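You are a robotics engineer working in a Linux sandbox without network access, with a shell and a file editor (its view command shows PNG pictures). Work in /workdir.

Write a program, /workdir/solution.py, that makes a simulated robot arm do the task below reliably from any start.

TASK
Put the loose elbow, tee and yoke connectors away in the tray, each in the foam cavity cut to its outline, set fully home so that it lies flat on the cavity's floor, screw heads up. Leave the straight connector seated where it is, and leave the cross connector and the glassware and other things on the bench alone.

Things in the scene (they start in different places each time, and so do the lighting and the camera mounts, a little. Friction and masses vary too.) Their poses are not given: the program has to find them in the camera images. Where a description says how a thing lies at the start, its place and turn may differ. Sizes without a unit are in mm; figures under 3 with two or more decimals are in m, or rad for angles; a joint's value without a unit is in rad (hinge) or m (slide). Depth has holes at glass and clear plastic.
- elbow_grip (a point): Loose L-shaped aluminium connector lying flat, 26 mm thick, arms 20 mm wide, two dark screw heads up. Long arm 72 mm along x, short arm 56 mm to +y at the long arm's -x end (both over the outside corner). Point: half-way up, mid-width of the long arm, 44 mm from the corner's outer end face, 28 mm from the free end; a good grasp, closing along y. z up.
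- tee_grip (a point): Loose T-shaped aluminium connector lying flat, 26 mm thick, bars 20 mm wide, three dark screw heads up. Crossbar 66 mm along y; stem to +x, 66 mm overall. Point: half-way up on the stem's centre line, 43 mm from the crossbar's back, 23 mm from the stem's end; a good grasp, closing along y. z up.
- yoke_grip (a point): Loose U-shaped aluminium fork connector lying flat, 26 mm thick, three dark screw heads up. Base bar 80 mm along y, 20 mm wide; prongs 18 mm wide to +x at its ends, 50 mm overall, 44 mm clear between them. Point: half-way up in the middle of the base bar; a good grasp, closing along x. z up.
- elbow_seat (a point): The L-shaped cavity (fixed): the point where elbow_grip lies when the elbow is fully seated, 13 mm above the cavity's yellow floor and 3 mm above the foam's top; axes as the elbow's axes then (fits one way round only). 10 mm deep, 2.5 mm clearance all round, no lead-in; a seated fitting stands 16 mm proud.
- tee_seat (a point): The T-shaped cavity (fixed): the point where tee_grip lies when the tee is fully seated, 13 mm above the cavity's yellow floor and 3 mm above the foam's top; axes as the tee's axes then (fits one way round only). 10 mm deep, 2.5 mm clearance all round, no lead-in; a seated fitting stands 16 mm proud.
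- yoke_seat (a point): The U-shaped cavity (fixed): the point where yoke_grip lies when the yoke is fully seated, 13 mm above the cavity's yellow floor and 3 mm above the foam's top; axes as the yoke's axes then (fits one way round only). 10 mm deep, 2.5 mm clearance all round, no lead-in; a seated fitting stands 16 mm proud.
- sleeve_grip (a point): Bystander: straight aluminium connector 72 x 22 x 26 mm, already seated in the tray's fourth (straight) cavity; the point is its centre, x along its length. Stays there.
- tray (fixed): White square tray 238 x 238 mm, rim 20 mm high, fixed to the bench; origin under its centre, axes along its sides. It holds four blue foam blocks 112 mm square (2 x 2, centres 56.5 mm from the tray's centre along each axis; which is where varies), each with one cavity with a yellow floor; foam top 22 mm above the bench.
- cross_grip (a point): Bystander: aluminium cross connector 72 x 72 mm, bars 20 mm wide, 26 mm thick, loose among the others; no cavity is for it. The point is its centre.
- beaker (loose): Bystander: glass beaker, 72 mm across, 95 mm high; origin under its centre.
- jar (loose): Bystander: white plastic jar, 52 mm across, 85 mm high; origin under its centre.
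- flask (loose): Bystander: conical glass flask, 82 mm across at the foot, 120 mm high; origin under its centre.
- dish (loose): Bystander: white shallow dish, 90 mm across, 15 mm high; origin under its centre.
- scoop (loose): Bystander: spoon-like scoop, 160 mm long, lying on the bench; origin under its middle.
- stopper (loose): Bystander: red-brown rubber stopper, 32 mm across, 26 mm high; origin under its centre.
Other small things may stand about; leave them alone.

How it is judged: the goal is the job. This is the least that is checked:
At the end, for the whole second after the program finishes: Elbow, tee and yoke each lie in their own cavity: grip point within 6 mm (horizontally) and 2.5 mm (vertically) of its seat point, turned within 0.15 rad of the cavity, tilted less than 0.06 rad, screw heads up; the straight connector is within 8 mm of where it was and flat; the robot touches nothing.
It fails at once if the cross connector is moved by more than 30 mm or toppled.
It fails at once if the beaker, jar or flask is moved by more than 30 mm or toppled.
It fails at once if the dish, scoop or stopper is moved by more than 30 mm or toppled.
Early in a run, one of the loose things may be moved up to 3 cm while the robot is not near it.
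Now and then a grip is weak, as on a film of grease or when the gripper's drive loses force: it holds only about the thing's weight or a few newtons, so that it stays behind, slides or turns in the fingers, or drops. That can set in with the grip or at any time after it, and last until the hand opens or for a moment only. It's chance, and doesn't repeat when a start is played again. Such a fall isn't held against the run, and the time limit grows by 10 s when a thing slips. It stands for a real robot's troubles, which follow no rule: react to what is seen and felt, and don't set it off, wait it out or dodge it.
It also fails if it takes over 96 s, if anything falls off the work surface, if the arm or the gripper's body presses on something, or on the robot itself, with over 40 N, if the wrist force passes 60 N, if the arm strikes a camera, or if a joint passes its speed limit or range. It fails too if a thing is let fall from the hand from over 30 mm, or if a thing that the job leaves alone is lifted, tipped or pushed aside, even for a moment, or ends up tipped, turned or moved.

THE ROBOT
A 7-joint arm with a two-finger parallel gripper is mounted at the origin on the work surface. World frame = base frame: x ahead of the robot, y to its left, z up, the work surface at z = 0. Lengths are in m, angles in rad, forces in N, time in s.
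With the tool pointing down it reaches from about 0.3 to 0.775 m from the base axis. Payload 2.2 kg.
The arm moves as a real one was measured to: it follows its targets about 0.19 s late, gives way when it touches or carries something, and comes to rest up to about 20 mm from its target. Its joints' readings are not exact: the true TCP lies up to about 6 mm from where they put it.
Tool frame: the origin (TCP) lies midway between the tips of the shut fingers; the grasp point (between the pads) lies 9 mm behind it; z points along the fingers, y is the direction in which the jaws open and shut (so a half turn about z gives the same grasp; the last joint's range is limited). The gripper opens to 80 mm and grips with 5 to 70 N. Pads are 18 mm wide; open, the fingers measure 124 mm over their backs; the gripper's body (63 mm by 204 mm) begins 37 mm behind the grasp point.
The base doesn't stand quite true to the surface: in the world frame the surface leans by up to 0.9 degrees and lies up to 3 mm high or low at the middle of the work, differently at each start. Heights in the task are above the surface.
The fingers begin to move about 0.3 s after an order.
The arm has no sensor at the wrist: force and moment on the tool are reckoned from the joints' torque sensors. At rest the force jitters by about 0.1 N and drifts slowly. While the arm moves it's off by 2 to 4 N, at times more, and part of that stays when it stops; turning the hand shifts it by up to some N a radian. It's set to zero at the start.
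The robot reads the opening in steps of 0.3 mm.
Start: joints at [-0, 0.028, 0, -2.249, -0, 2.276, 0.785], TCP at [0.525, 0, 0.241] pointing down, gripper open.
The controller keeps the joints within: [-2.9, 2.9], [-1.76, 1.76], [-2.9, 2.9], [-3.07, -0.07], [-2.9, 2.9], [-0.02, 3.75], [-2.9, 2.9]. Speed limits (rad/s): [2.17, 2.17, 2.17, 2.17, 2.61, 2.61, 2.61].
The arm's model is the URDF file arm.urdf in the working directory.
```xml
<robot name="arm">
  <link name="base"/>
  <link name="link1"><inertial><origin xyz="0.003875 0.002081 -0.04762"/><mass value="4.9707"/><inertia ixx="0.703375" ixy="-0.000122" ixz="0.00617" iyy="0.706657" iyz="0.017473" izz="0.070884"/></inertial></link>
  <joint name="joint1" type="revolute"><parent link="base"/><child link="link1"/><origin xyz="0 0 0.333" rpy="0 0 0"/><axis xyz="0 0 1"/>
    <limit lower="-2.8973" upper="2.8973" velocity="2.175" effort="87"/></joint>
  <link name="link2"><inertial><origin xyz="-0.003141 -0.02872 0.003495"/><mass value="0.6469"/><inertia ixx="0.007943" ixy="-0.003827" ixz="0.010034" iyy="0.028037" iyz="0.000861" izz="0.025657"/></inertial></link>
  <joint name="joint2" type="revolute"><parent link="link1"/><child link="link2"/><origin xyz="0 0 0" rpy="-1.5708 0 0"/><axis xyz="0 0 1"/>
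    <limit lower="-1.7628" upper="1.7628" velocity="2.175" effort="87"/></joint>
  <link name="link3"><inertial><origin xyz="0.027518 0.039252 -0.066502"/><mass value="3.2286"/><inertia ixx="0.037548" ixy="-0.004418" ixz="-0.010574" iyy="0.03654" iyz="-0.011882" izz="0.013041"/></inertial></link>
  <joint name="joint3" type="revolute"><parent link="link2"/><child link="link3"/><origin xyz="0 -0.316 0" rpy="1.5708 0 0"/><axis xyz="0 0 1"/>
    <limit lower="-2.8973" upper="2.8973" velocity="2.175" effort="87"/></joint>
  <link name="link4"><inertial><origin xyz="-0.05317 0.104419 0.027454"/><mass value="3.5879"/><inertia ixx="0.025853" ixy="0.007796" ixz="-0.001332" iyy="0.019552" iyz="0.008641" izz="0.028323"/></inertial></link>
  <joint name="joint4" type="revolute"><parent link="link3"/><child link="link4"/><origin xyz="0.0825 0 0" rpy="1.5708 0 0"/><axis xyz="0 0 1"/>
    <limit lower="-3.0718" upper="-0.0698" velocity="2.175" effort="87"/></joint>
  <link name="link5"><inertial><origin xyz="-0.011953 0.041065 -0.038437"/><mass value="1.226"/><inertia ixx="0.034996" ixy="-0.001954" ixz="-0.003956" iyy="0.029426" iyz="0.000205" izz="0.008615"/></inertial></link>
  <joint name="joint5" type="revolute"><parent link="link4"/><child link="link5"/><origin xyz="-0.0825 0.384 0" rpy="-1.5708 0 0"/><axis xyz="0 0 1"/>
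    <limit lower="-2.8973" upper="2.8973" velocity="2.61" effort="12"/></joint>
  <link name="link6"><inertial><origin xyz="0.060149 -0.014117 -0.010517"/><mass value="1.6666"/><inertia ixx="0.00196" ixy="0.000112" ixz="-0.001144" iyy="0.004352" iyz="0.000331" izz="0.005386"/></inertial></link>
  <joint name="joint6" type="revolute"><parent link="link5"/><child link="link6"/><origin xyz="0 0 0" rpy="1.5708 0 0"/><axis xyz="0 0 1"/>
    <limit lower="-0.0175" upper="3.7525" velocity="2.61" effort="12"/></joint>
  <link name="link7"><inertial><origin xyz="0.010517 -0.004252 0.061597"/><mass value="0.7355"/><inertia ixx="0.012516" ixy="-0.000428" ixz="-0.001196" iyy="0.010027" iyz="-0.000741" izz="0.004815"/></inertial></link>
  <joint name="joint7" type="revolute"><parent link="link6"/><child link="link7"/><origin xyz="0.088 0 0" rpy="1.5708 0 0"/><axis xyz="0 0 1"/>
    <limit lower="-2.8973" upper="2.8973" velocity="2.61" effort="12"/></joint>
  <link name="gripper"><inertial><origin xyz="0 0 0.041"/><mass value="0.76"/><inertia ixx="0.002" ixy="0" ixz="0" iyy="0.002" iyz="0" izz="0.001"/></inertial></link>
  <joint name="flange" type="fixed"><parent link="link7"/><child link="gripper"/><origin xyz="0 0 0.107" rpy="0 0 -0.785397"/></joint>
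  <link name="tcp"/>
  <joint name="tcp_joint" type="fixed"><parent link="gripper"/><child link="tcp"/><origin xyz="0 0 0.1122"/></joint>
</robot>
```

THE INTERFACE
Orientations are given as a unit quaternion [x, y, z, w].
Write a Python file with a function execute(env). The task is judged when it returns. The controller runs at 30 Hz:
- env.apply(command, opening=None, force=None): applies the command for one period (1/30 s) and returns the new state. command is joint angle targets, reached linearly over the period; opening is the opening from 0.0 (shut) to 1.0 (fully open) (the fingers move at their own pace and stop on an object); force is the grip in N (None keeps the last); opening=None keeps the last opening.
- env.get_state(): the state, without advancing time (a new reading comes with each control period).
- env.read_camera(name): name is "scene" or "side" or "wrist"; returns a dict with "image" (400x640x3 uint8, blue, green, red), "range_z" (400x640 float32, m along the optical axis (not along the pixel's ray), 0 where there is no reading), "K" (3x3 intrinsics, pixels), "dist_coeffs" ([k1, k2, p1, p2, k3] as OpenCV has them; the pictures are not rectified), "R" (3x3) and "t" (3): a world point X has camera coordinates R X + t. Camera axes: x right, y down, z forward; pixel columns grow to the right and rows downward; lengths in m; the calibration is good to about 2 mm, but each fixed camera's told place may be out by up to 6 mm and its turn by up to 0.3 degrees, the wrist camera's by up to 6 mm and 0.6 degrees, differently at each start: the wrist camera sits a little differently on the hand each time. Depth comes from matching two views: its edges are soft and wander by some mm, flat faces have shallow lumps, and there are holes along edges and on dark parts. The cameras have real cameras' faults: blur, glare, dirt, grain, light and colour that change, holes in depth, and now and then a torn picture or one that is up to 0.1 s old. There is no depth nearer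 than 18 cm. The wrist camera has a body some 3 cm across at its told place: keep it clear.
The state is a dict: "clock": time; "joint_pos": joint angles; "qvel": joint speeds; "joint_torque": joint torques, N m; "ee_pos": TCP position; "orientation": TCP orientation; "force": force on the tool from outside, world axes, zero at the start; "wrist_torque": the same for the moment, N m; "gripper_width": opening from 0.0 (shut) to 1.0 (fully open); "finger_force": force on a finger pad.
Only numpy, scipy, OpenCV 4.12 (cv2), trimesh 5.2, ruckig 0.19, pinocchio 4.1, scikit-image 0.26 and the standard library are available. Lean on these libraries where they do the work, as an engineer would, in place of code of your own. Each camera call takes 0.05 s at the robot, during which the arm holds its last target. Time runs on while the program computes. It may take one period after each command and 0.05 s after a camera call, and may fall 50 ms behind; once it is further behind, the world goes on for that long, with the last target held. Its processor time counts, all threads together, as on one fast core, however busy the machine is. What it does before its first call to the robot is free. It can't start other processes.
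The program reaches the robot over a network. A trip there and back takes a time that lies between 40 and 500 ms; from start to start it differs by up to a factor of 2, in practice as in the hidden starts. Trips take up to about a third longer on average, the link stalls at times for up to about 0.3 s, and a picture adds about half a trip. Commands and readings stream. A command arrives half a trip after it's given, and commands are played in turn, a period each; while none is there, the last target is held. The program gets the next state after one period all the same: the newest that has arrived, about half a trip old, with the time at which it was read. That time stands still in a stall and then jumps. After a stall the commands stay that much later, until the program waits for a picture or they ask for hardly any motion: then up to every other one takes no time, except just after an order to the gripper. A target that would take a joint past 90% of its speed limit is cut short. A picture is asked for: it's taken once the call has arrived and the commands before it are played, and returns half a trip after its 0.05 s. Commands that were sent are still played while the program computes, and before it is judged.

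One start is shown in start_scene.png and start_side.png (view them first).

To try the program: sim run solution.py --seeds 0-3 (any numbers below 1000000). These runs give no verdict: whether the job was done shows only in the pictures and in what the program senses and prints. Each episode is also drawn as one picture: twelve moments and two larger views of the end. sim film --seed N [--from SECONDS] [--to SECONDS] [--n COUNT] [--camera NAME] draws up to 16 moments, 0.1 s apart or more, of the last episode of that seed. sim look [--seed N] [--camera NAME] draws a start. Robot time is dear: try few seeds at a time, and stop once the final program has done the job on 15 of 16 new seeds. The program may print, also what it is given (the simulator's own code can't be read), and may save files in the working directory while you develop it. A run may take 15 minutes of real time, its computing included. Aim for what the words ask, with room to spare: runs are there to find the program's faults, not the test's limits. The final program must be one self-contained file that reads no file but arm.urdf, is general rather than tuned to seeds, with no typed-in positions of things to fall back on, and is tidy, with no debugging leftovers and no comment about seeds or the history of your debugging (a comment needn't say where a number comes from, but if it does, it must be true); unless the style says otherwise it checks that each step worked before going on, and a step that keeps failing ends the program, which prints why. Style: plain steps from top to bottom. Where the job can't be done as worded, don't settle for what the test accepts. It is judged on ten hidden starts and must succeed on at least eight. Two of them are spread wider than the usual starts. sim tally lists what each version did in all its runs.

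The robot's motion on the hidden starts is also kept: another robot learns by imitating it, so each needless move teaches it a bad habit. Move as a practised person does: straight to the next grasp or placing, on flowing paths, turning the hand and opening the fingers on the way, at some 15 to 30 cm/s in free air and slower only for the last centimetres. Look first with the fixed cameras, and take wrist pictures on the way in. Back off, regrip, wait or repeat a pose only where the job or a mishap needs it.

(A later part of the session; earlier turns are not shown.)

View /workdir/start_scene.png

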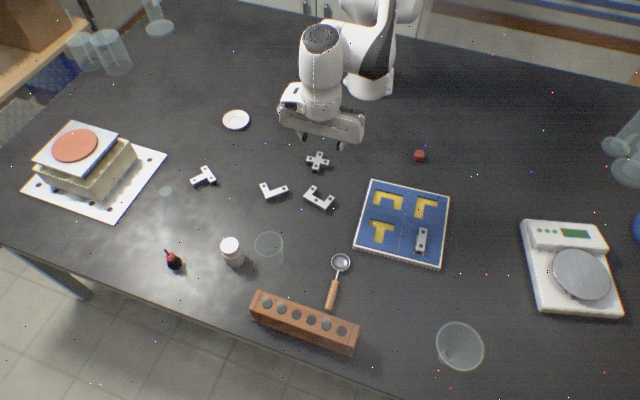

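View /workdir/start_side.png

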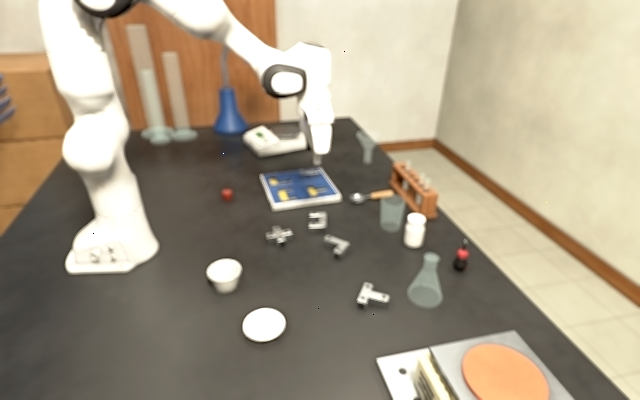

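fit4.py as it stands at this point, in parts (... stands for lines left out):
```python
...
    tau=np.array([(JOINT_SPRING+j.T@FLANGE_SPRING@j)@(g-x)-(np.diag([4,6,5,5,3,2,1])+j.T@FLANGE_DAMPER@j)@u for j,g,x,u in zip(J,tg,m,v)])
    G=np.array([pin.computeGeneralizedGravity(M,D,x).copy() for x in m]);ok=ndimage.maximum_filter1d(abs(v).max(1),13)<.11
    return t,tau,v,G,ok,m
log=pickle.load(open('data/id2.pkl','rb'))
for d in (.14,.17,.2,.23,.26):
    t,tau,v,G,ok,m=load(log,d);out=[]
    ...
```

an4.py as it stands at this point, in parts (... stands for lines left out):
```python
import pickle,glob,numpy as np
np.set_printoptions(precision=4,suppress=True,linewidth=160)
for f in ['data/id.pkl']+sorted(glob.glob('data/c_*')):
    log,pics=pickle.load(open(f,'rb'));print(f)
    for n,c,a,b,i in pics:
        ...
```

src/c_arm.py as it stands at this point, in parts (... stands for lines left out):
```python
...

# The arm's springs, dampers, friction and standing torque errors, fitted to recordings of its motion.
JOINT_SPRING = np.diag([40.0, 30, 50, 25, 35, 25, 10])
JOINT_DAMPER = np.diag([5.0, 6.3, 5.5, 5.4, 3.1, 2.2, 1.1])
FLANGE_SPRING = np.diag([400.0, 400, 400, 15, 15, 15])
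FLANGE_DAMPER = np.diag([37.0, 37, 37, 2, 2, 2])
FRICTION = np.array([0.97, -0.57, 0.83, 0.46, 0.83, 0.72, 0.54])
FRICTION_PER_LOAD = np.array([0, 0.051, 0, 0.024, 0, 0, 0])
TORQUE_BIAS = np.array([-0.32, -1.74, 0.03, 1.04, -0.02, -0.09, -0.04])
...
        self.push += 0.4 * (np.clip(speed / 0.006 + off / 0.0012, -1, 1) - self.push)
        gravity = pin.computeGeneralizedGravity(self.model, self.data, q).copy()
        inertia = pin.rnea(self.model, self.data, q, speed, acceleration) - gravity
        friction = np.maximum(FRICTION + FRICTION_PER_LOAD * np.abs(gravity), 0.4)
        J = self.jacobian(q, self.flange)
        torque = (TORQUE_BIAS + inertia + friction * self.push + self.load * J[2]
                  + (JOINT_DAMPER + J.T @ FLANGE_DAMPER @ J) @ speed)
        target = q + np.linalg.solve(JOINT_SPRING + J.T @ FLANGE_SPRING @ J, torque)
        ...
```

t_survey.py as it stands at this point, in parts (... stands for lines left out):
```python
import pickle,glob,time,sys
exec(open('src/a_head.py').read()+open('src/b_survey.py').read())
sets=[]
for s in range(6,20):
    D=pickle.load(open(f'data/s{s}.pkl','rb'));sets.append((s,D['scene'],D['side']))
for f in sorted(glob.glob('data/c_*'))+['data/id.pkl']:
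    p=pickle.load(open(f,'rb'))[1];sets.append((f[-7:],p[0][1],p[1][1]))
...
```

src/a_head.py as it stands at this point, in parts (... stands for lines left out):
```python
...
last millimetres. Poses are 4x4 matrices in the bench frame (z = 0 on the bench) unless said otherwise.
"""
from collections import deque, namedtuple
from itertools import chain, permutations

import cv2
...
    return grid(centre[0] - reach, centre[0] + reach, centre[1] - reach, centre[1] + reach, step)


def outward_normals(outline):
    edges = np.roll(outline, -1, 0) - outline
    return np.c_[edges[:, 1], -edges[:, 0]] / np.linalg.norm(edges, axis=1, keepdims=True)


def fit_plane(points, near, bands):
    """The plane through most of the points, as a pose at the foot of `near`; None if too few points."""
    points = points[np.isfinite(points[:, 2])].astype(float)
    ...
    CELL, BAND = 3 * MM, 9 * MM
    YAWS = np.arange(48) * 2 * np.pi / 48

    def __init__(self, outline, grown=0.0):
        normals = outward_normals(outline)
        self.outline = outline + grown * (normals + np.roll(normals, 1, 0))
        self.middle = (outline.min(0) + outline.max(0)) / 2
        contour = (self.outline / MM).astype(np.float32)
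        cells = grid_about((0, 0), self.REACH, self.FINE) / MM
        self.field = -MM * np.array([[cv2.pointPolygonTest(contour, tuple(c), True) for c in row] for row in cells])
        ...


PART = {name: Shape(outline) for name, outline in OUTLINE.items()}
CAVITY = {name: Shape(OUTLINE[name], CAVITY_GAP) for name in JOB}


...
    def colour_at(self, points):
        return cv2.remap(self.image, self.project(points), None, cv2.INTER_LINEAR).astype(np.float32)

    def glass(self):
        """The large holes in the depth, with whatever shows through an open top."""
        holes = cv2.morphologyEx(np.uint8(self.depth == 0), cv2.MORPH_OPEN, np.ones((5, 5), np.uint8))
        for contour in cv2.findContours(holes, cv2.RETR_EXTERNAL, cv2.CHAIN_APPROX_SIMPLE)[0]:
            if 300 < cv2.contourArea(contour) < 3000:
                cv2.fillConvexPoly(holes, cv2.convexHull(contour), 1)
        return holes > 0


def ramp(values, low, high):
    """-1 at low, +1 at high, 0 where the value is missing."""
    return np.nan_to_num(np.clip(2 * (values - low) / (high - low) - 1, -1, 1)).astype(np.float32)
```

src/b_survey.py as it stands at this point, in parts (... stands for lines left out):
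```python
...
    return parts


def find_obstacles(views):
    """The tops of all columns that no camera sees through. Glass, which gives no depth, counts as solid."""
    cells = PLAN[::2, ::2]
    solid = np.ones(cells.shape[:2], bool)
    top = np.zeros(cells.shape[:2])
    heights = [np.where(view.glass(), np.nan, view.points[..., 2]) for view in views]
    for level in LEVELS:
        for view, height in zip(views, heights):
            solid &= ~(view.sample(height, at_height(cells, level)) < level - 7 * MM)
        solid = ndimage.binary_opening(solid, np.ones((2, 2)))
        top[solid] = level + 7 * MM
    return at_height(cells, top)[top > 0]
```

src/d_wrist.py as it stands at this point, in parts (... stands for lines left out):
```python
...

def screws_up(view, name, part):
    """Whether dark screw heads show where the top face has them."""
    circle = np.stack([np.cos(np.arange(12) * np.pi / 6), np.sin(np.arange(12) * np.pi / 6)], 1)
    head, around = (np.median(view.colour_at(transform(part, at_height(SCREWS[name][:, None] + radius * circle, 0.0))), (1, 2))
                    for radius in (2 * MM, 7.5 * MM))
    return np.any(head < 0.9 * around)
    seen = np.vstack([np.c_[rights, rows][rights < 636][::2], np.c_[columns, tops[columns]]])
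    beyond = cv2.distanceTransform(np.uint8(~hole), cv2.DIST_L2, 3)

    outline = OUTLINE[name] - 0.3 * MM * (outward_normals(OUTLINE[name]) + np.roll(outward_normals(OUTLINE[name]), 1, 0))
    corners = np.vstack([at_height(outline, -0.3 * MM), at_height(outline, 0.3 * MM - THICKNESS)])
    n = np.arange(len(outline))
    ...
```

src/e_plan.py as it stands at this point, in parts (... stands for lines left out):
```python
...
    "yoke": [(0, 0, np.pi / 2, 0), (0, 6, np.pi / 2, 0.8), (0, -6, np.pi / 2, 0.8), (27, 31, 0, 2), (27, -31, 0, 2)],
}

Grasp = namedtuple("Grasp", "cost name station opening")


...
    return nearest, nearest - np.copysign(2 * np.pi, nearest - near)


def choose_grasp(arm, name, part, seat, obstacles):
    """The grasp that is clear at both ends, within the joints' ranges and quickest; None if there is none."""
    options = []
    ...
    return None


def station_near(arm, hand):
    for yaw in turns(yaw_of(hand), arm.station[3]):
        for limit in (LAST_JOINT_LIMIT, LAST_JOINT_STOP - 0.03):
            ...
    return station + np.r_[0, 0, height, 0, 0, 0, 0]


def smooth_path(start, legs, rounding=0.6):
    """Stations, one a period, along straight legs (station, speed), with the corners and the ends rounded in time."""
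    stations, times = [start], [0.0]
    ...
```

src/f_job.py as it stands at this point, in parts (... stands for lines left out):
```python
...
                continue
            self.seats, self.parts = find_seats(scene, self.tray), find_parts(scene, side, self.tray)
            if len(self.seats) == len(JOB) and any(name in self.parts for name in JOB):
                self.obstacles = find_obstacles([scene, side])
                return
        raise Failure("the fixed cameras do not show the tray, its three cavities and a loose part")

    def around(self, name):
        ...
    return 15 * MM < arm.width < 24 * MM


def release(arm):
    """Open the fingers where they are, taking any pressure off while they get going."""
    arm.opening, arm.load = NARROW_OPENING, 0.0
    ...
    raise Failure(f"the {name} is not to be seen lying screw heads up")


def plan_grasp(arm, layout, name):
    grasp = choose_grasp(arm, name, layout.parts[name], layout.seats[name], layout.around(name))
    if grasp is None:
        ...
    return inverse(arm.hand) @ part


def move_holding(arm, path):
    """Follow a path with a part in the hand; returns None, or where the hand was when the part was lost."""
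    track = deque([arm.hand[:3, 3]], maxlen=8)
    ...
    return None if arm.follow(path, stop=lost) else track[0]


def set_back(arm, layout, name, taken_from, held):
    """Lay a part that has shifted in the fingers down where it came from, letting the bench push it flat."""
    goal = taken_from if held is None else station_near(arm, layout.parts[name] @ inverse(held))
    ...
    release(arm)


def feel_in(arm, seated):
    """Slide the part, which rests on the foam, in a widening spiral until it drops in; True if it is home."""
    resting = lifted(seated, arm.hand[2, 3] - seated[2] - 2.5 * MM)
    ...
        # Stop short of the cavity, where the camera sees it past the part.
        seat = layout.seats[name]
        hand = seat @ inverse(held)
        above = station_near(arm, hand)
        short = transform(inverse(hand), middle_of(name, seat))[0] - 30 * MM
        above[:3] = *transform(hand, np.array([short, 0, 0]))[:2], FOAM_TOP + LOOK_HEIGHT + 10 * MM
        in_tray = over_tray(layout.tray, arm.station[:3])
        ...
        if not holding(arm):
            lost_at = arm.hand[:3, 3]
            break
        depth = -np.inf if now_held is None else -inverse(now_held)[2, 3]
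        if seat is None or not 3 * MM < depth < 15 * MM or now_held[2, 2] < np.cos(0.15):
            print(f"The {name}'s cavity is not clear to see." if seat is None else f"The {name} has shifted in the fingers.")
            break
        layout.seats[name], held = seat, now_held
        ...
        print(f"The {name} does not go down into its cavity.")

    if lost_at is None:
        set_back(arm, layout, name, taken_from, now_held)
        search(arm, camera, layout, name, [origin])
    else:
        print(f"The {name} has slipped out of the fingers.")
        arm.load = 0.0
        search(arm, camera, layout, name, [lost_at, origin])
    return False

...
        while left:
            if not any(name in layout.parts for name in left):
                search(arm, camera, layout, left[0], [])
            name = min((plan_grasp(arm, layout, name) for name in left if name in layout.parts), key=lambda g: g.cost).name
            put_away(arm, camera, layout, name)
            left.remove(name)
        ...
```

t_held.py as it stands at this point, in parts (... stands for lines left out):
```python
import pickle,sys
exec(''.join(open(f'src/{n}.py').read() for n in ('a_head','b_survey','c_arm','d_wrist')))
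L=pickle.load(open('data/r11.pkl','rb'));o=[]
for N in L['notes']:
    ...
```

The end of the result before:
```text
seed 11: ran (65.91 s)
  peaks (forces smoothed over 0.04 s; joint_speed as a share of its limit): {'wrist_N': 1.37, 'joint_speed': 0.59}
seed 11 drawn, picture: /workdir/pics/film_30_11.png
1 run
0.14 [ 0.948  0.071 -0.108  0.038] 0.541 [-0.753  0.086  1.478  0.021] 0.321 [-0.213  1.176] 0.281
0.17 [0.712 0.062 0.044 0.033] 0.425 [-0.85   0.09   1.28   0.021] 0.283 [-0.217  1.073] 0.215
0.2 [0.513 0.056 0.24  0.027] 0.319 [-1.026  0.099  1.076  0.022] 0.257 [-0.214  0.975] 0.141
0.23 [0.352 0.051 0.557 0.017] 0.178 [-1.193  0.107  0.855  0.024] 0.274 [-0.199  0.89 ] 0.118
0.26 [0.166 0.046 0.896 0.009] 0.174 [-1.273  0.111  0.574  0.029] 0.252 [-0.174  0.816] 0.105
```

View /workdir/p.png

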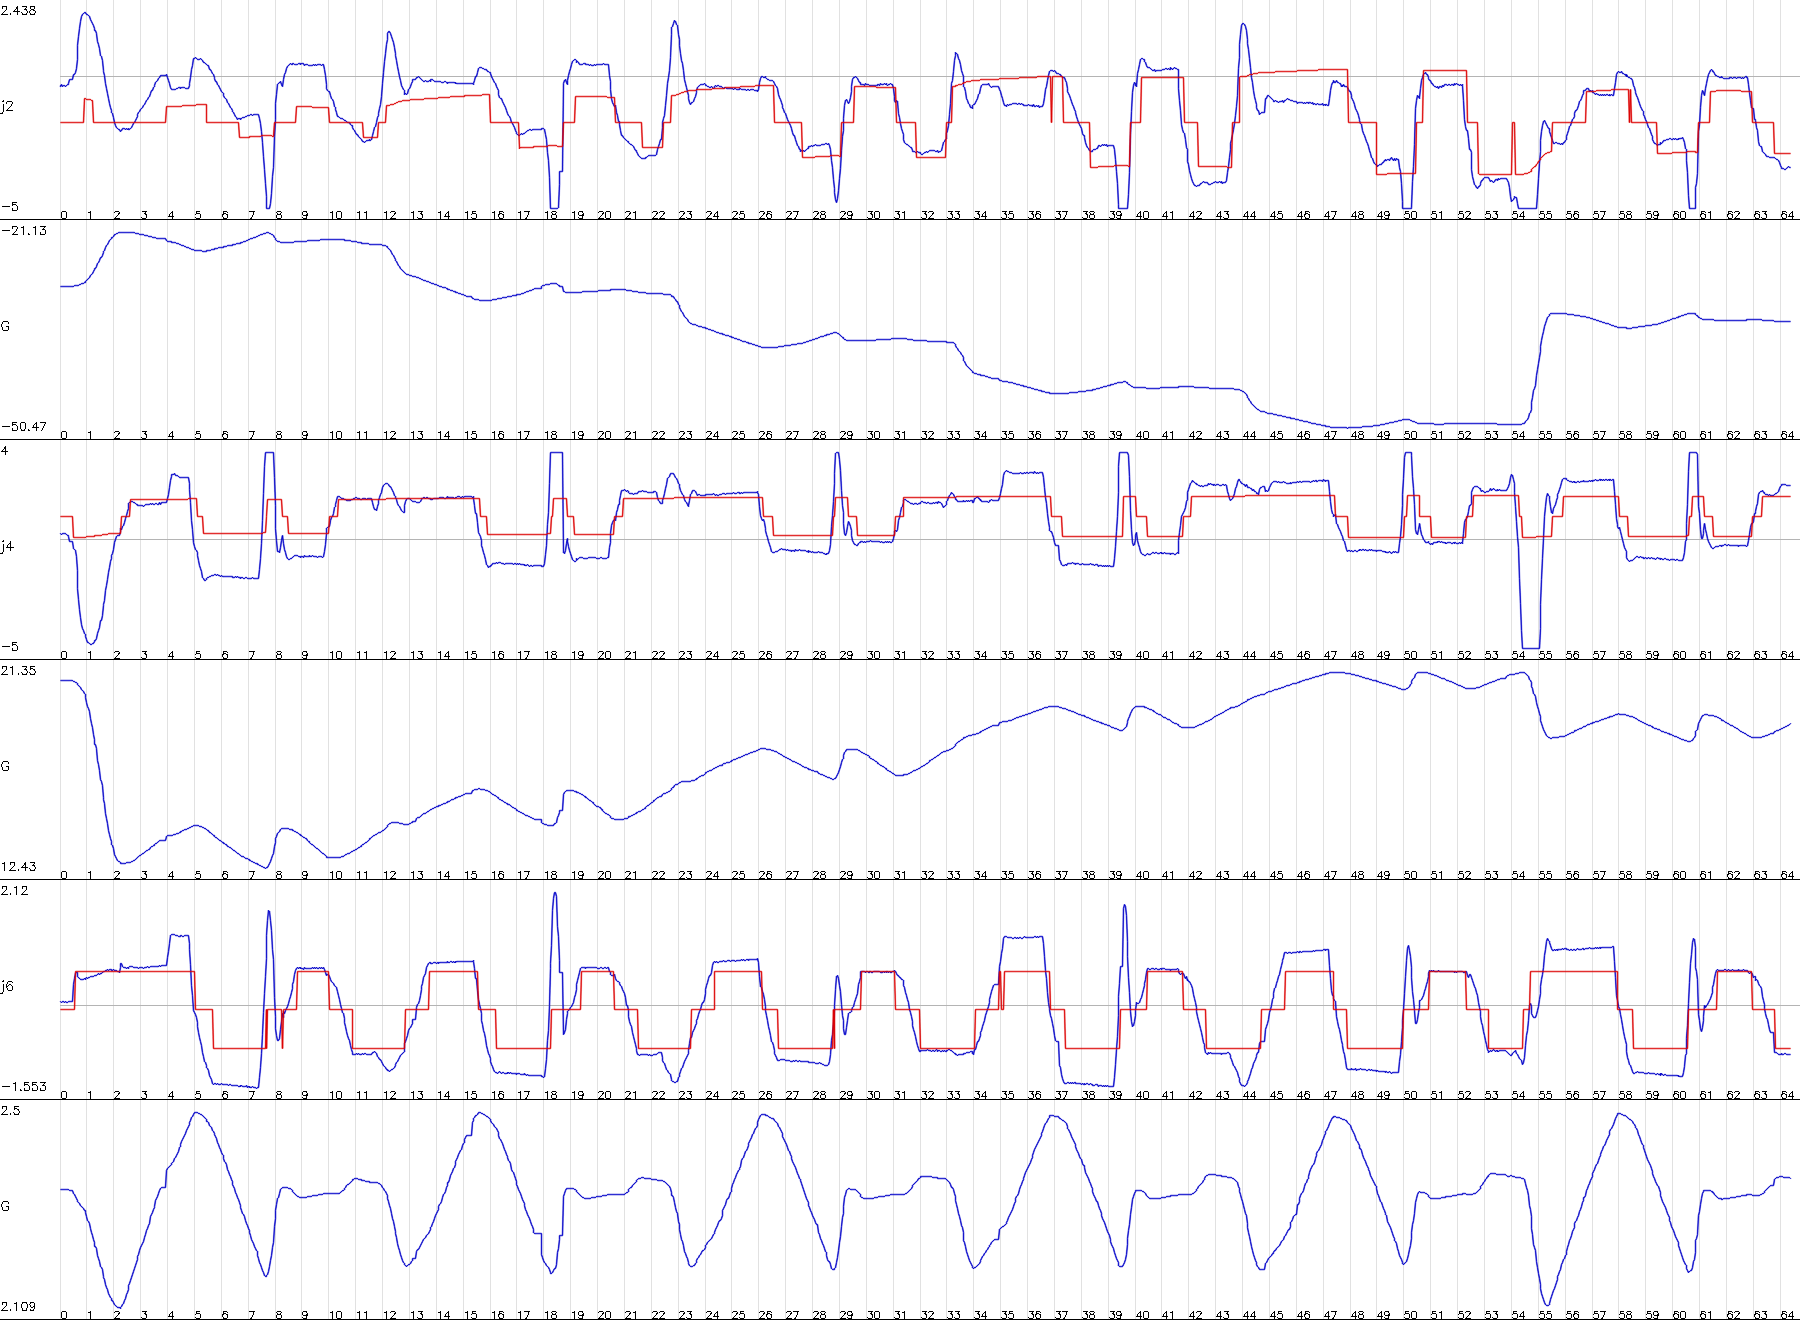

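```bash
cd /workdir; export OMP_NUM_THREADS=1 OPENBLAS_NUM_THREADS=1; cat > fit5.py <<'E'
exec(open('fit4.py').read().split("log=pickle.load")[0])
l1,p=pickle.load(open('data/id.pkl','rb'));logs=[l1[p[-1][4]:],pickle.load(open('data/id2.pkl','rb'))]
ds=np.arange(.15,.55,.01);R=[[load(l,d) for d in ds] for l in logs]
TAU=np.concatenate([np.array([r[1] for r in X]) for X in R],1);v,G,ok,m=(np.concatenate([X[0][i] for X in R]) for i in (2,3,4,5))
w=ok[:,None]&(abs(v)>.008);s=np.sign(v);N=len(v)
K=np.c_[TORQUE_BIAS,np.zeros(7),[.97,1.2,.83,.96,.83,.72,.54],np.zeros(7)];K[1,:2]=.166,.046;K[3,:2]=-1.2,.11
feat=lambda j:np.c_[np.ones(N),G[:,j],s[:,j],s[:,j]*abs(G[:,j])]
for it in range(8):
    P=np.stack([feat(j)@K[j] for j in range(7)],1)
    c=(np.minimum(abs(TAU-P),.6)*w*[1,1,1,1,2,2,2]).sum(2);di=ndimage.uniform_filter1d(c,15,axis=1).argmin(0);tau=TAU[di,np.arange(N)];e=[]
    for j in range(7):
        cols=[0,1,2,3] if j in(1,3) else [0,2];A=feat(j)[w[:,j]][:,cols]
        r=least_squares(lambda k:A@k-tau[w[:,j],j],K[j,cols],loss='soft_l1',f_scale=.05);K[j,cols]=r.x;e.append(np.median(abs(r.fun)))
print(K,np.array(e));t=np.arange(N)/30
plot([(f'j{j+1}',[(t,np.where(w[:,j],np.clip(tau[:,j]-P[:,j],-.8,.8),0))]) for j in (1,3,5)]+[('d',[(t,ds[di])])],'p.png',W=1800,H=200)
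E
python fit5.py
```

View /workdir/p.png

```text
[[-0.286  0.     0.948  0.   ]
 [-0.182  0.039  0.846  0.012]
 [ 0.043  0.     0.805  0.   ]
 [-0.35   0.067  0.708  0.011]
 [-0.041  0.     0.844  0.   ]
 [-0.106  0.     0.735  0.   ]
 [-0.041  0.     0.54   0.   ]] [0.052 0.057 0.046 0.027 0.045 0.012 0.01 ]
```

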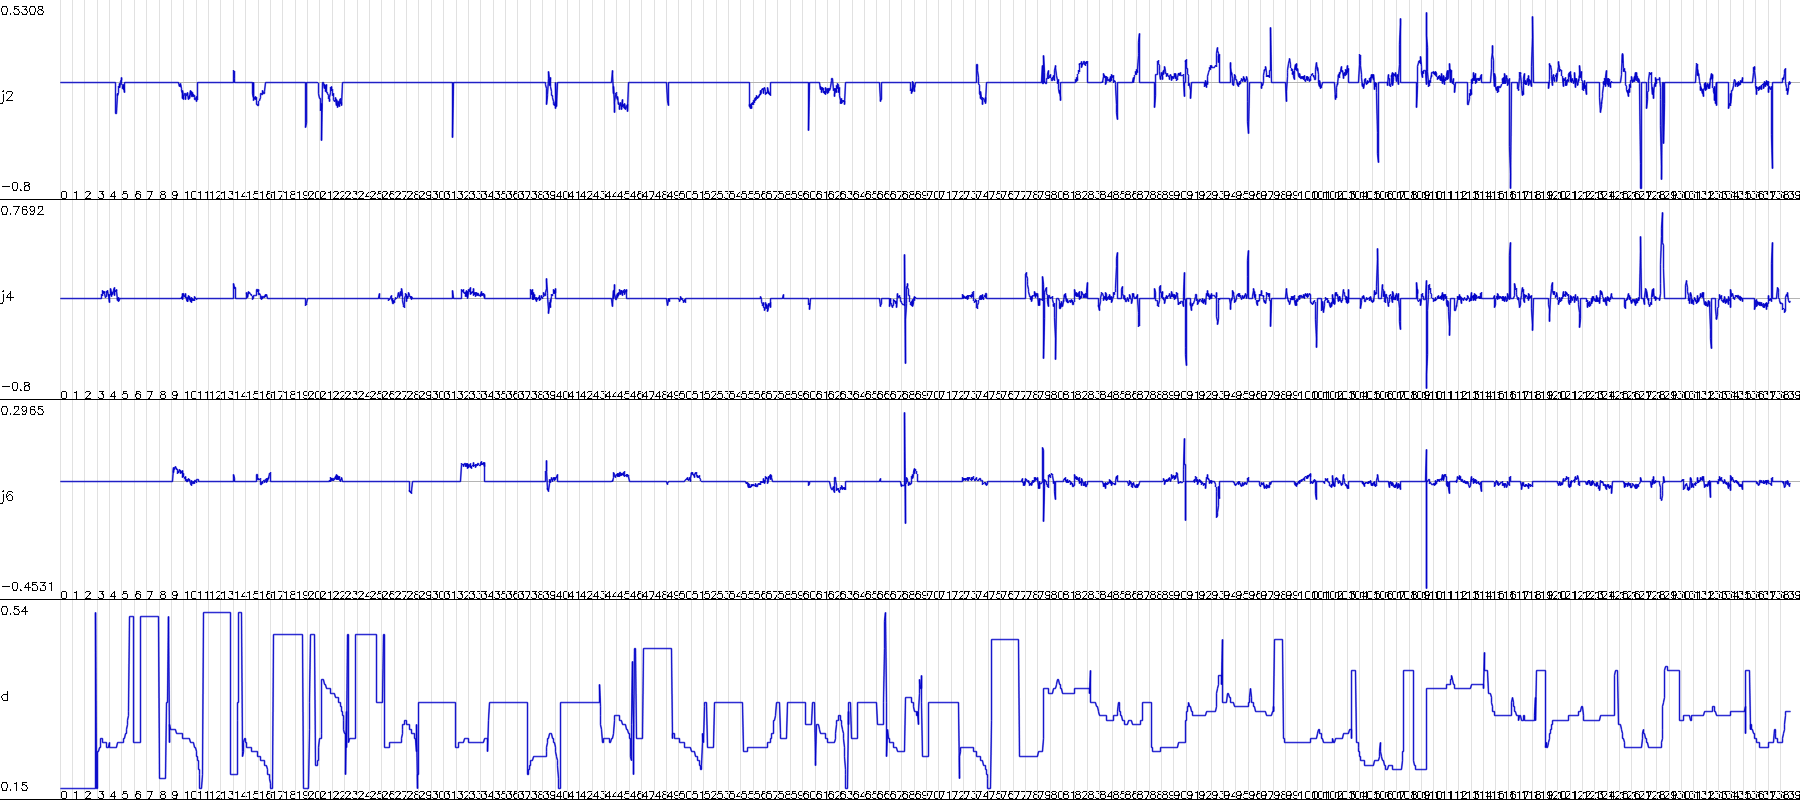

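```bash
cd /workdir; export OMP_NUM_THREADS=1 OPENBLAS_NUM_THREADS=1; python - <<'E'
def sub(f,*pairs):
    s=open(f).read()
    for a,b in pairs:
        assert a in s,(f,a)
        s=s.replace(a,b)
    open(f,'w').write(s)
def between(f,a,b,new):
    s=open(f).read();i=s.index(a);j=s.index(b,i) if b else len(s);open(f,'w').write(s[:i]+new+s[j:])
between('src/c_arm.py','FRICTION = ','JOINT_LOW','''FRICTION = np.array([0.95, 0.85, 0.81, 0.71, 0.84, 0.73, 0.54])
FRICTION_PER_GRAVITY = np.array([0, 0.012, 0, 0.011, 0, 0, 0])
BIAS = np.array([-0.29, -0.18, 0.04, -0.35, -0.04, -0.11, -0.04])
BIAS_PER_GRAVITY = np.array([0, 0.039, 0, 0.067, 0, 0, 0])

''')
sub('src/c_arm.py',("[5.0, 6.3, 5.5, 5.4, 3.1, 2.2, 1.1]","[4.0, 6, 5, 5, 3, 2, 1]"),("np.maximum(FRICTION + FRICTION_PER_LOAD * np.abs(gravity), 0.4)","FRICTION + FRICTION_PER_GRAVITY * np.abs(gravity)"),("(TORQUE_BIAS + inertia","(BIAS + BIAS_PER_GRAVITY * gravity + inertia"))
between('src/a_head.py','    def glass(self)','def ramp','''    def glass(self):
        """The large holes in the depth, with whatever shows through an open top."""
        holes = cv2.morphologyEx(np.uint8(self.depth == 0), cv2.MORPH_OPEN, np.ones((3, 3), np.uint8))
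        holes = cv2.morphologyEx(holes, cv2.MORPH_CLOSE, cv2.getStructuringElement(cv2.MORPH_ELLIPSE, (11, 11)))
        contours = cv2.findContours(holes, cv2.RETR_LIST, cv2.CHAIN_APPROX_SIMPLE)[0]
        glass = np.zeros_like(holes)
        for contour in contours:
            if 300 < cv2.contourArea(contour) < 3000:
                cv2.fillPoly(glass, [contour], 1)
        return glass > 0


''')
between('src/b_survey.py','def find_obstacles',None,'''def find_obstacles(views):
    """The tops of all columns that no camera sees through. Glass, which gives no depth, counts as solid."""
    heights = [np.where(view.glass(), np.nan, view.points[..., 2]) for view in views]

    def solid(cells, level):
        ends = [view.sample(height, at_height(cells, level)) for view, height in zip(views, heights)]
        return ~np.any(np.array(ends) < level - 7 * MM, axis=0)

    cells = PLAN[::2, ::2]
    standing, top = np.ones(cells.shape[:2], bool), np.zeros(cells.shape[:2])
    for level in LEVELS:
        standing = ndimage.binary_opening(standing & solid(cells, level), np.ones((2, 2)))
        top[standing] = level + 7 * MM

    # Two views leave a long wedge round a piece of glassware. The piece is the round body that fits in the wedge.
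    labels, count = ndimage.label((top > 0) & (views[0].sample(np.float32(views[0].glass()), at_height(cells, LEVELS[0])) > 0))
    bodies = []
    for wedge in (labels == label for label in range(1, count + 1)):
        if 50 < wedge.sum() < 500:
            near = grid_about(cells[wedge].mean(0), 0.1, 2.5 * MM)
            radii = np.array([ndimage.distance_transform_edt(np.pad(solid(near, level), 1))[1:-1, 1:-1]
                              for level in LEVELS]) * 2.5 * MM
            i, j = np.unravel_index(radii[:5].sum(0).argmax(), near.shape[:2])
            if radii[:3, i, j].min() > 15 * MM:
                top[wedge] = 0
                for level, radius in zip(LEVELS, radii[:, i, j]):
                    if radius > 5 * MM:
                        bodies.append(at_height(near[i, j] + (radius + 2 * MM) * circle(40), level + 7 * MM))
    return np.vstack([at_height(cells, top)[top > 0], *bodies])


''')
sub('src/a_head.py',("def outward_normals",'''def circle(count):
    angles = np.arange(count) * 2 * np.pi / count
    return np.c_[np.cos(angles), np.sin(angles)]


def grown(outline, margin):
    """A right-angled outline moved outwards by the margin."""
    edges = np.roll(outline, -1, 0) - outline
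    normals = np.c_[edges[:, 1], -edges[:, 0]] / np.linalg.norm(edges, axis=1, keepdims=True)
    return outline + margin * (normals + np.roll(normals, 1, 0))


def outward_normals'''),('''    def __init__(self, outline, grown=0.0):
        normals = outward_normals(outline)
        self.outline = outline + grown * (normals + np.roll(normals, 1, 0))
''','''    def __init__(self, outline):
'''),("(self.outline / MM)","(outline / MM)"),("Shape(OUTLINE[name], CAVITY_GAP)","Shape(grown(OUTLINE[name], CAVITY_GAP))"))
between('src/a_head.py','def outward_normals','def fit_plane','')
sub('src/d_wrist.py',("OUTLINE[name] - 0.3 * MM * (outward_normals(OUTLINE[name]) + np.roll(outward_normals(OUTLINE[name]), 1, 0))","grown(OUTLINE[name], -0.3 * MM)      # its edges are a little rounded"),
("    circle = np.stack([np.cos(np.arange(12) * np.pi / 6), np.sin(np.arange(12) * np.pi / 6)], 1)\n",""),("radius * circle,","radius * circle(12),"))

between('src/e_plan.py','def choose_grasp','def station_near','''def grips(name):
    """Each way to hold the part, as the hand's pose in the part's frame, with its cost."""
    for (x, y, direction, cost), flip, lean in product(GRIPS[name], (0, np.pi), (0, LEAN, -LEAN)):
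        below = GRIP_DEPTH - 5 * MM - TIP_X * abs(np.sin(lean))
        grip = pose((x * MM, y * MM, -5 * MM), direction + flip) @ pose(tilt=(0, lean)) @ pose((0, 0, -below))
        yield grip, cost + 2.5 * (lean != 0)


def choose_grasp(arm, name, part, seat, obstacles, blocked):
    """The grasp that is clear at both ends, within the joints' ranges and quickest; None if there is none."""
    near_part = obstacles[np.linalg.norm(obstacles[:, :2] - part[:2, 3], axis=1) < 0.2]
    near_seat = obstacles[(np.linalg.norm(obstacles[:, :2] - seat[:2, 3], axis=1) < 0.2) & (obstacles[:, 2] > TALL)]
    options = []
    for grip, cost in grips(name):
        take, put = part @ grip, seat @ grip
        if cost > min((option[0] for option in options), default=np.inf) + 1 or any(
                np.linalg.norm(take[:3, 3] - hand[:3, 3]) < 15 * MM and abs(take[:3, 1] @ hand[:3, 1]) > 0.95
                and take[:3, 2] @ hand[:3, 2] > 0.98 for hand in blocked):
            continue
        opening, room = OPENING, clearances(take, near_part, OPENING)
        if room[:2].min() < 9 * MM:
            opening, room = NARROW_OPENING, clearances(take, near_part, NARROW_OPENING)
        room = np.array([room, clearances(put, near_seat, NARROW_OPENING)])
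        if np.any(room < LEAST_ROOM):
            continue
        cost += 10 * np.sum(np.maximum(1 - room / AMPLE_ROOM, 0) ** 2)
        for take_yaw in turns(yaw_of(take), arm.station[3]):
            for put_yaw in turns(yaw_of(put), take_yaw):
                strain = np.abs([arm.last_joint(take, take_yaw), arm.last_joint(put, put_yaw)]) - LAST_JOINT_LIMIT
                if strain.max() < 0.45:
                    turn = abs(take_yaw - arm.station[3]) / TURN_RATE
                    time = max(np.linalg.norm(take[:2, 3] - arm.station[:2]) / FAST, turn) + abs(put_yaw - take_yaw) / TURN_RATE
                    options.append((cost + np.sum(strain > 0) + 0.5 * time + 0.25 * turn, grip, opening, take_yaw, put_yaw))
    for cost, grip, opening, take_yaw, put_yaw in sorted(options, key=lambda option: option[0]):
        station = arm.reach(part @ grip, take_yaw)
        if station is not None and arm.reach(seat @ grip, put_yaw) is not None:
            return Grasp(cost, name, station, opening)
    return None


''')
sub('src/e_plan.py',("Grasp = namedtuple","""LEAN = 0.35                 # about the jaws' axis, to keep the gripper's body off something tall

# Clearances for the fingertips, the knuckles, the gripper's body and the wrist camera.
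LEAST_ROOM = np.array([1, 1, 5, 5]) * MM
AMPLE_ROOM = np.array([8, 8, 22, 20]) * MM

Grasp = namedtuple"""),("}\n\nLEAN","}\nLEAN"),("def smooth_path",'''def upright(station):
    return station * [1, 1, 1, 1, 0, 0, 1]


def smooth_path'''))
sub('src/a_head.py',("chain, permutations","chain, permutations, product"))
f='src/f_job.py'
sub(f,("                self.obstacles = find_obstacles([scene, side])\n","                self.obstacles = find_obstacles([scene, side])\n                self.blocked = []      # hand poses that proved not to be free\n"))
between(f,'def plan_grasp','def move_holding','''def plan_grasp(arm, layout, names):
    """The best grasp of any of these parts."""
    grasps = [choose_grasp(arm, name, layout.parts[name], layout.seats[name], layout.around(name), layout.blocked)
              for name in names if name in layout.parts]
    if not any(grasps):
        raise Failure(f"no grasp of the {' or the '.join(names)} is within reach and clear of the things around")
    return min(filter(None, grasps), key=lambda grasp: grasp.cost)


def pick(arm, camera, layout, name):
    """Grasp the part; returns its pose in the hand frame, or None if it is to be tried again."""
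    expected = layout.parts[name]
    above = upright(plan_grasp(arm, layout, [name]).station)
    above[2] = expected[2, 3] + LOOK_HEIGHT
    view = go_look(arm, camera, layout, above)
    part = locate_part(view, name, pose(middle_of(name, expected), tilt=tilt_of(expected[:3, 2])), 48 * MM)
    if part is None:
        part = find_in_view(view, layout, name)
    if part is None:
        print(f"The {name} is not where it was seen.")
        search(arm, camera, layout, name, [middle_of(name, expected)])
        return None
    if not camera.corrections:
        raise Failure("the wrist camera does not show the fingers plainly enough to aim by")
    layout.update(view, name, part)

    grasp = plan_grasp(arm, layout, [name])
    path = path_down(arm.station, grasp.station, 15 * MM, SLOW, layout.around(name))
    arm.opening = grasp.opening
    arm.follow(path[:-11])
    arm.opening, arm.force = 0.0, GRIP_FORCE      # the fingers are slow to start, and close as the hand arrives
    arm.follow(path[-11:])
    arm.wait(1.5, until=lambda: arm.width < 15 * MM or (holding(arm) and arm.state["finger_force"] > 2))
    stopped_short = arm.hand[2, 3] > grasp.station[2] + 6 * MM
    if stopped_short:
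        layout.blocked.append(arm.hand_for(grasp.station))
    if stopped_short or not holding(arm):
        print(f"The hand was stopped above the {name}." if stopped_short else f"The fingers did not close on the {name}.")
        release(arm)
        return None
    arm.load = PART_WEIGHT
    return inverse(arm.hand) @ part


''')
between(f,'def set_back','def feel_in','''def set_back(arm, layout, name, taken_from, turned):
    """Lay a part that has shifted in the fingers down where it came from, letting the bench push it flat."""
    obstacles = layout.around(name)
    for lean in np.clip(turned, -0.5, 0.5) * np.array([1, 0.5, 0]):
        hand = pose((0, 0, TIP_X * abs(lean))) @ arm.hand_for(taken_from) @ pose(tilt=(0, -lean))
        if np.all(clearances(hand, obstacles, NARROW_OPENING) > 2 * LEAST_ROOM):
            break
    goal = arm.station_for(hand, taken_from[3], taken_from[6])
    if move_holding(arm, path_across(arm.station, lifted(goal, 110 * MM), obstacles)) is None:
        arm.force = 15.0
        move_holding(arm, path_down(arm.station, goal, 45 * MM, 1.5 * CREEP, obstacles))
    release(arm)


''')
sub(f,("        above = station_near(arm, hand)\n","        above = upright(station_near(arm, hand))\n"),
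("""        depth = -np.inf if now_held is None else -inverse(now_held)[2, 3]
        if seat is None or not 3 * MM < depth < 15 * MM or now_held[2, 2] < np.cos(0.15):
""","""        turned = 0.0 if now_held is None else tilt_of((now_held @ inverse(held))[:3, 2])[1]
        if seat is None or now_held is None or abs(turned) > 0.15 or not 4 * MM < grip_depth(now_held) < 15.5 * MM:
"""),("set_back(arm, layout, name, taken_from, now_held)\n        search(arm, camera, layout, name, [origin])","set_back(arm, layout, name, taken_from, turned)\n        search(arm, camera, layout, name, [origin, arm.hand[:3, 3]])"),
("        search(arm, camera, layout, name, [lost_at, origin])","        if np.linalg.norm(lost_at - taken_from[:3]) > 20 * MM:\n            search(arm, camera, layout, name, [lost_at, origin])"),
("min((plan_grasp(arm, layout, name) for name in left if name in layout.parts), key=lambda g: g.cost).name","plan_grasp(arm, layout, left).name"),
("def release(arm):",'''def grip_depth(held):
    """How far below the held part's top the lower corner of the fingertips is."""
    return -transform(inverse(held), np.array([[TIP_X, 0, 0], [-TIP_X, 0, 0]]))[:, 2].min()


def release(arm):'''))
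E
python t_survey.py | cut -c1-120 | head -4
cat > t_plan.py <<'E'
import pickle,sys,glob,time
exec(''.join(open(f'src/{n}.py').read() for n in ('a_head','b_survey','c_arm','d_wrist','e_plan','f_job')))
np.set_printoptions(precision=1,suppress=True,linewidth=160)
sets=[(s,*[pickle.load(open(f'data/s{s}.pkl','rb'))[k] for k in('scene','side')]) for s in range(6,20)]
for f in sorted(glob.glob('data/c_*'))+['data/id.pkl']:
    p=pickle.load(open(f,'rb'))[1];sets.append((f[-7:],p[0][1],p[1][1]))
model=pin.buildModelFromUrdf('arm.urdf')
class Env:
    def __init__(s,a,b):s.p=dict(scene=a,side=b)
    def get_state(s):return dict(joint_pos=[0,.028,0,-2.249,0,2.276,.785])
    def read_camera(s,n):return s.p[n]
rng=np.random.default_rng(1);tot=bad=0;rooms=[]
for s,a,b in sets:
    arm=Arm(Env(a,b),model);lay=Layout(arm);out=[]
    for n in JOB:
        t=time.time();g=choose_grasp(arm,n,lay.parts[n],lay.seats[n],lay.around(n),[]);t=time.time()-t
        if g is None:out.append('NONE');continue
        h=arm.hand_for(g.station);G=inverse(lay.parts[n])@h
        out.append(f"{n} c{g.cost:.1f} {G[:2,3]*1e3} l{np.hypot(*g.station[4:6]):.1f} {clearances(h,lay.around(n),g.opening).round(3)*1e3} {t*1e3:.0f}ms")
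        obs=lay.around(n);obs=obs[obs[:,2]>TALL]
        for k in range(12):
            P=pose((*middle_of(n,lay.parts[n])[:2]+circle(12)[k]*.02,.026),rng.uniform(-3.2,3.2))@pose((*-PART[n].middle,0))
            if PART[n].distance(transform(inverse(P),obs)).min()<.01:continue
            g=choose_grasp(arm,n,P,lay.seats[n],obs,[]);tot+=1;bad+=g is None
            if g:rooms.append(clearances(arm.hand_for(g.station),obs,g.opening)[2:].min())
    print(s,*out,sep=' | ')
print(tot,bad,np.percentile(rooms,(0,1,2,5))*1e3)
E
python t_plan.py
```

View /workdir/m1.png

```text
6 [0.039 0.025 0.029 0.023 0.046 0.03 ] ['tee', 'cross', 'yoke', 'elbow'] ['elbow', 'tee', 'yoke'] 3204
7 [0.006 0.024 0.028 0.023 0.046 0.03 ] ['elbow', 'cross', 'tee', 'yoke'] ['elbow', 'tee', 'yoke'] 2994
8 [0.006 0.024 0.028 0.023 0.046 0.03 ] ['tee', 'cross', 'elbow', 'yoke'] ['elbow', 'tee', 'yoke'] 2779
9 [0.006 0.024 0.029 0.023 0.044 0.03 ] ['tee', 'cross', 'elbow', 'yoke'] ['elbow', 'tee', 'yoke'] 2968
6 | elbow c6.3 [-3.5  0. ] l0.3 [28. 31. 15. 45.] 5ms | tee c5.5 [-33. -25.] l0.0 [50. 50. 13. 19.] 4ms | yoke c1.0 [ 0. -0.] l0.0 [50. 50. 18. 50.] 2ms
7 | elbow c2.8 [-34.  27.] l0.0 [41. 39. 28. 34.] 4ms | tee c0.9 [-5. -0.] l0.0 [50. 50. 50. 50.] 2ms | yoke c1.5 [-0.  0.] l0.0 [50. 50. 50. 50.] 3ms
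8 | elbow c0.7 [-5. -0.] l0.0 [29. 23. 23. 50.] 3ms | tee c1.5 [-5.  0.] l0.0 [50. 50. 37. 30.] 3ms | yoke c1.6 [0. 0.] l0.0 [50. 50. 32. 50.] 3ms
9 | elbow c1.3 [-5.  0.] l0.0 [50. 50. 28. 50.] 3ms | tee c1.3 [-5. -0.] l0.0 [50. 50. 48. 50.] 2ms | NONE
10 | elbow c7.2 [-34.  36.] l0.0 [ 3.  8. 37. 50.] 6ms | tee c0.8 [-5.  0.] l0.0 [50. 50. 42. 50.] 2ms | yoke c1.0 [0. 0.] l0.0 [50. 50. 27. 50.] 3ms
11 | elbow c1.3 [-5.  0.] l0.0 [50. 50. 50. 50.] 3ms | tee c0.6 [-5. -0.] l0.0 [50. 50. 27. 33.] 2ms | yoke c0.8 [ 0. -0.] l0.0 [50. 50. 47. 50.] 2ms
12 | elbow c0.8 [-5.  0.] l0.0 [22. 16. 37. 50.] 3ms | tee c1.4 [-5.  0.] l0.0 [50. 50. 50. 50.] 2ms | yoke c2.1 [-0.  0.] l0.0 [50. 50. 19. 50.] 3ms
13 | elbow c2.4 [17.  0.] l0.0 [13. 13. 23. 49.] 4ms | tee c1.3 [-5. -0.] l0.0 [50. 50. 42. 49.] 2ms | yoke c1.3 [0. 0.] l0.0 [13.  9. 22. 50.] 3ms
14 | elbow c1.7 [-5. -0.] l0.0 [50. 50. 42. 50.] 4ms | tee c0.4 [-5.  0.] l0.0 [50. 50. 50. 18.] 2ms | yoke c4.2 [ 27. -31.] l0.0 [ 6.  8. 37. 50.] 5ms
15 | elbow c0.8 [-5.  0.] l0.0 [50. 48. 37. 50.] 3ms | tee c0.9 [-5.  0.] l0.0 [50. 50. 50. 50.] 2ms | yoke c1.8 [-0.  0.] l0.0 [50. 50. 27. 50.] 3ms
16 | elbow c0.3 [-5.  0.] l0.0 [50. 50. 25. 50.] 2ms | tee c1.7 [-5. -0.] l0.0 [50. 50. 50. 50.] 3ms | yoke c0.7 [ 0. -0.] l0.0 [50. 47. 27. 26.] 2ms
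17 | elbow c1.1 [-5.  0.] l0.0 [50. 50. 50. 50.] 3ms | tee c1.5 [-5.  0.] l0.0 [50. 50. 45. 32.] 2ms | yoke c2.2 [ 0. -0.] l0.0 [50. 50. 48. 50.] 3ms
18 | elbow c1.7 [-5.  0.] l0.0 [50. 50. 41. 50.] 3ms | tee c1.6 [-5.  0.] l0.0 [48. 43. 23. 50.] 3ms | yoke c0.7 [ 0. -0.] l0.0 [50. 50. 50. 50.] 2ms
19 | elbow c0.6 [-5.  0.] l0.0 [50. 50. 41. 50.] 3ms | tee c0.6 [-5. -0.] l0.0 [21. 17. 24. 50.] 2ms | yoke c1.7 [0. 0.] l0.0 [44. 37. 23. 50.] 3ms
132.pkl | elbow c0.9 [-5.  0.] l0.0 [50. 50. 45. 49.] 3ms | tee c1.2 [-5.  0.] l0.0 [50. 50. 50. 50.] 2ms | yoke c1.5 [-0.  0.] l0.0 [50. 50. 29. 50.] 3ms
167.pkl | elbow c1.2 [-5. -0.] l0.0 [47. 40. 37. 50.] 3ms | tee c1.5 [-5. -0.] l0.0 [50. 50. 50. 50.] 2ms | yoke c0.9 [0. 0.] l0.0 [50. 50. 40. 49.] 2ms
227.pkl | NONE | tee c1.1 [-5.  0.] l0.0 [50. 50. 27. 50.] 2ms | yoke c3.4 [ 27. -31.] l0.0 [50. 50. 34. 26.] 3ms
/id.pkl | elbow c1.3 [-5.  0.] l0.0 [50. 50. 50. 50.] 3ms | tee c0.7 [-5.  0.] l0.0 [50. 47. 25. 50.] 2ms | yoke c1.1 [0. 0.] l0.0 [50. 50. 50. 16.] 3ms
619 0 [10.9 13.9 16.6 19.2]
```

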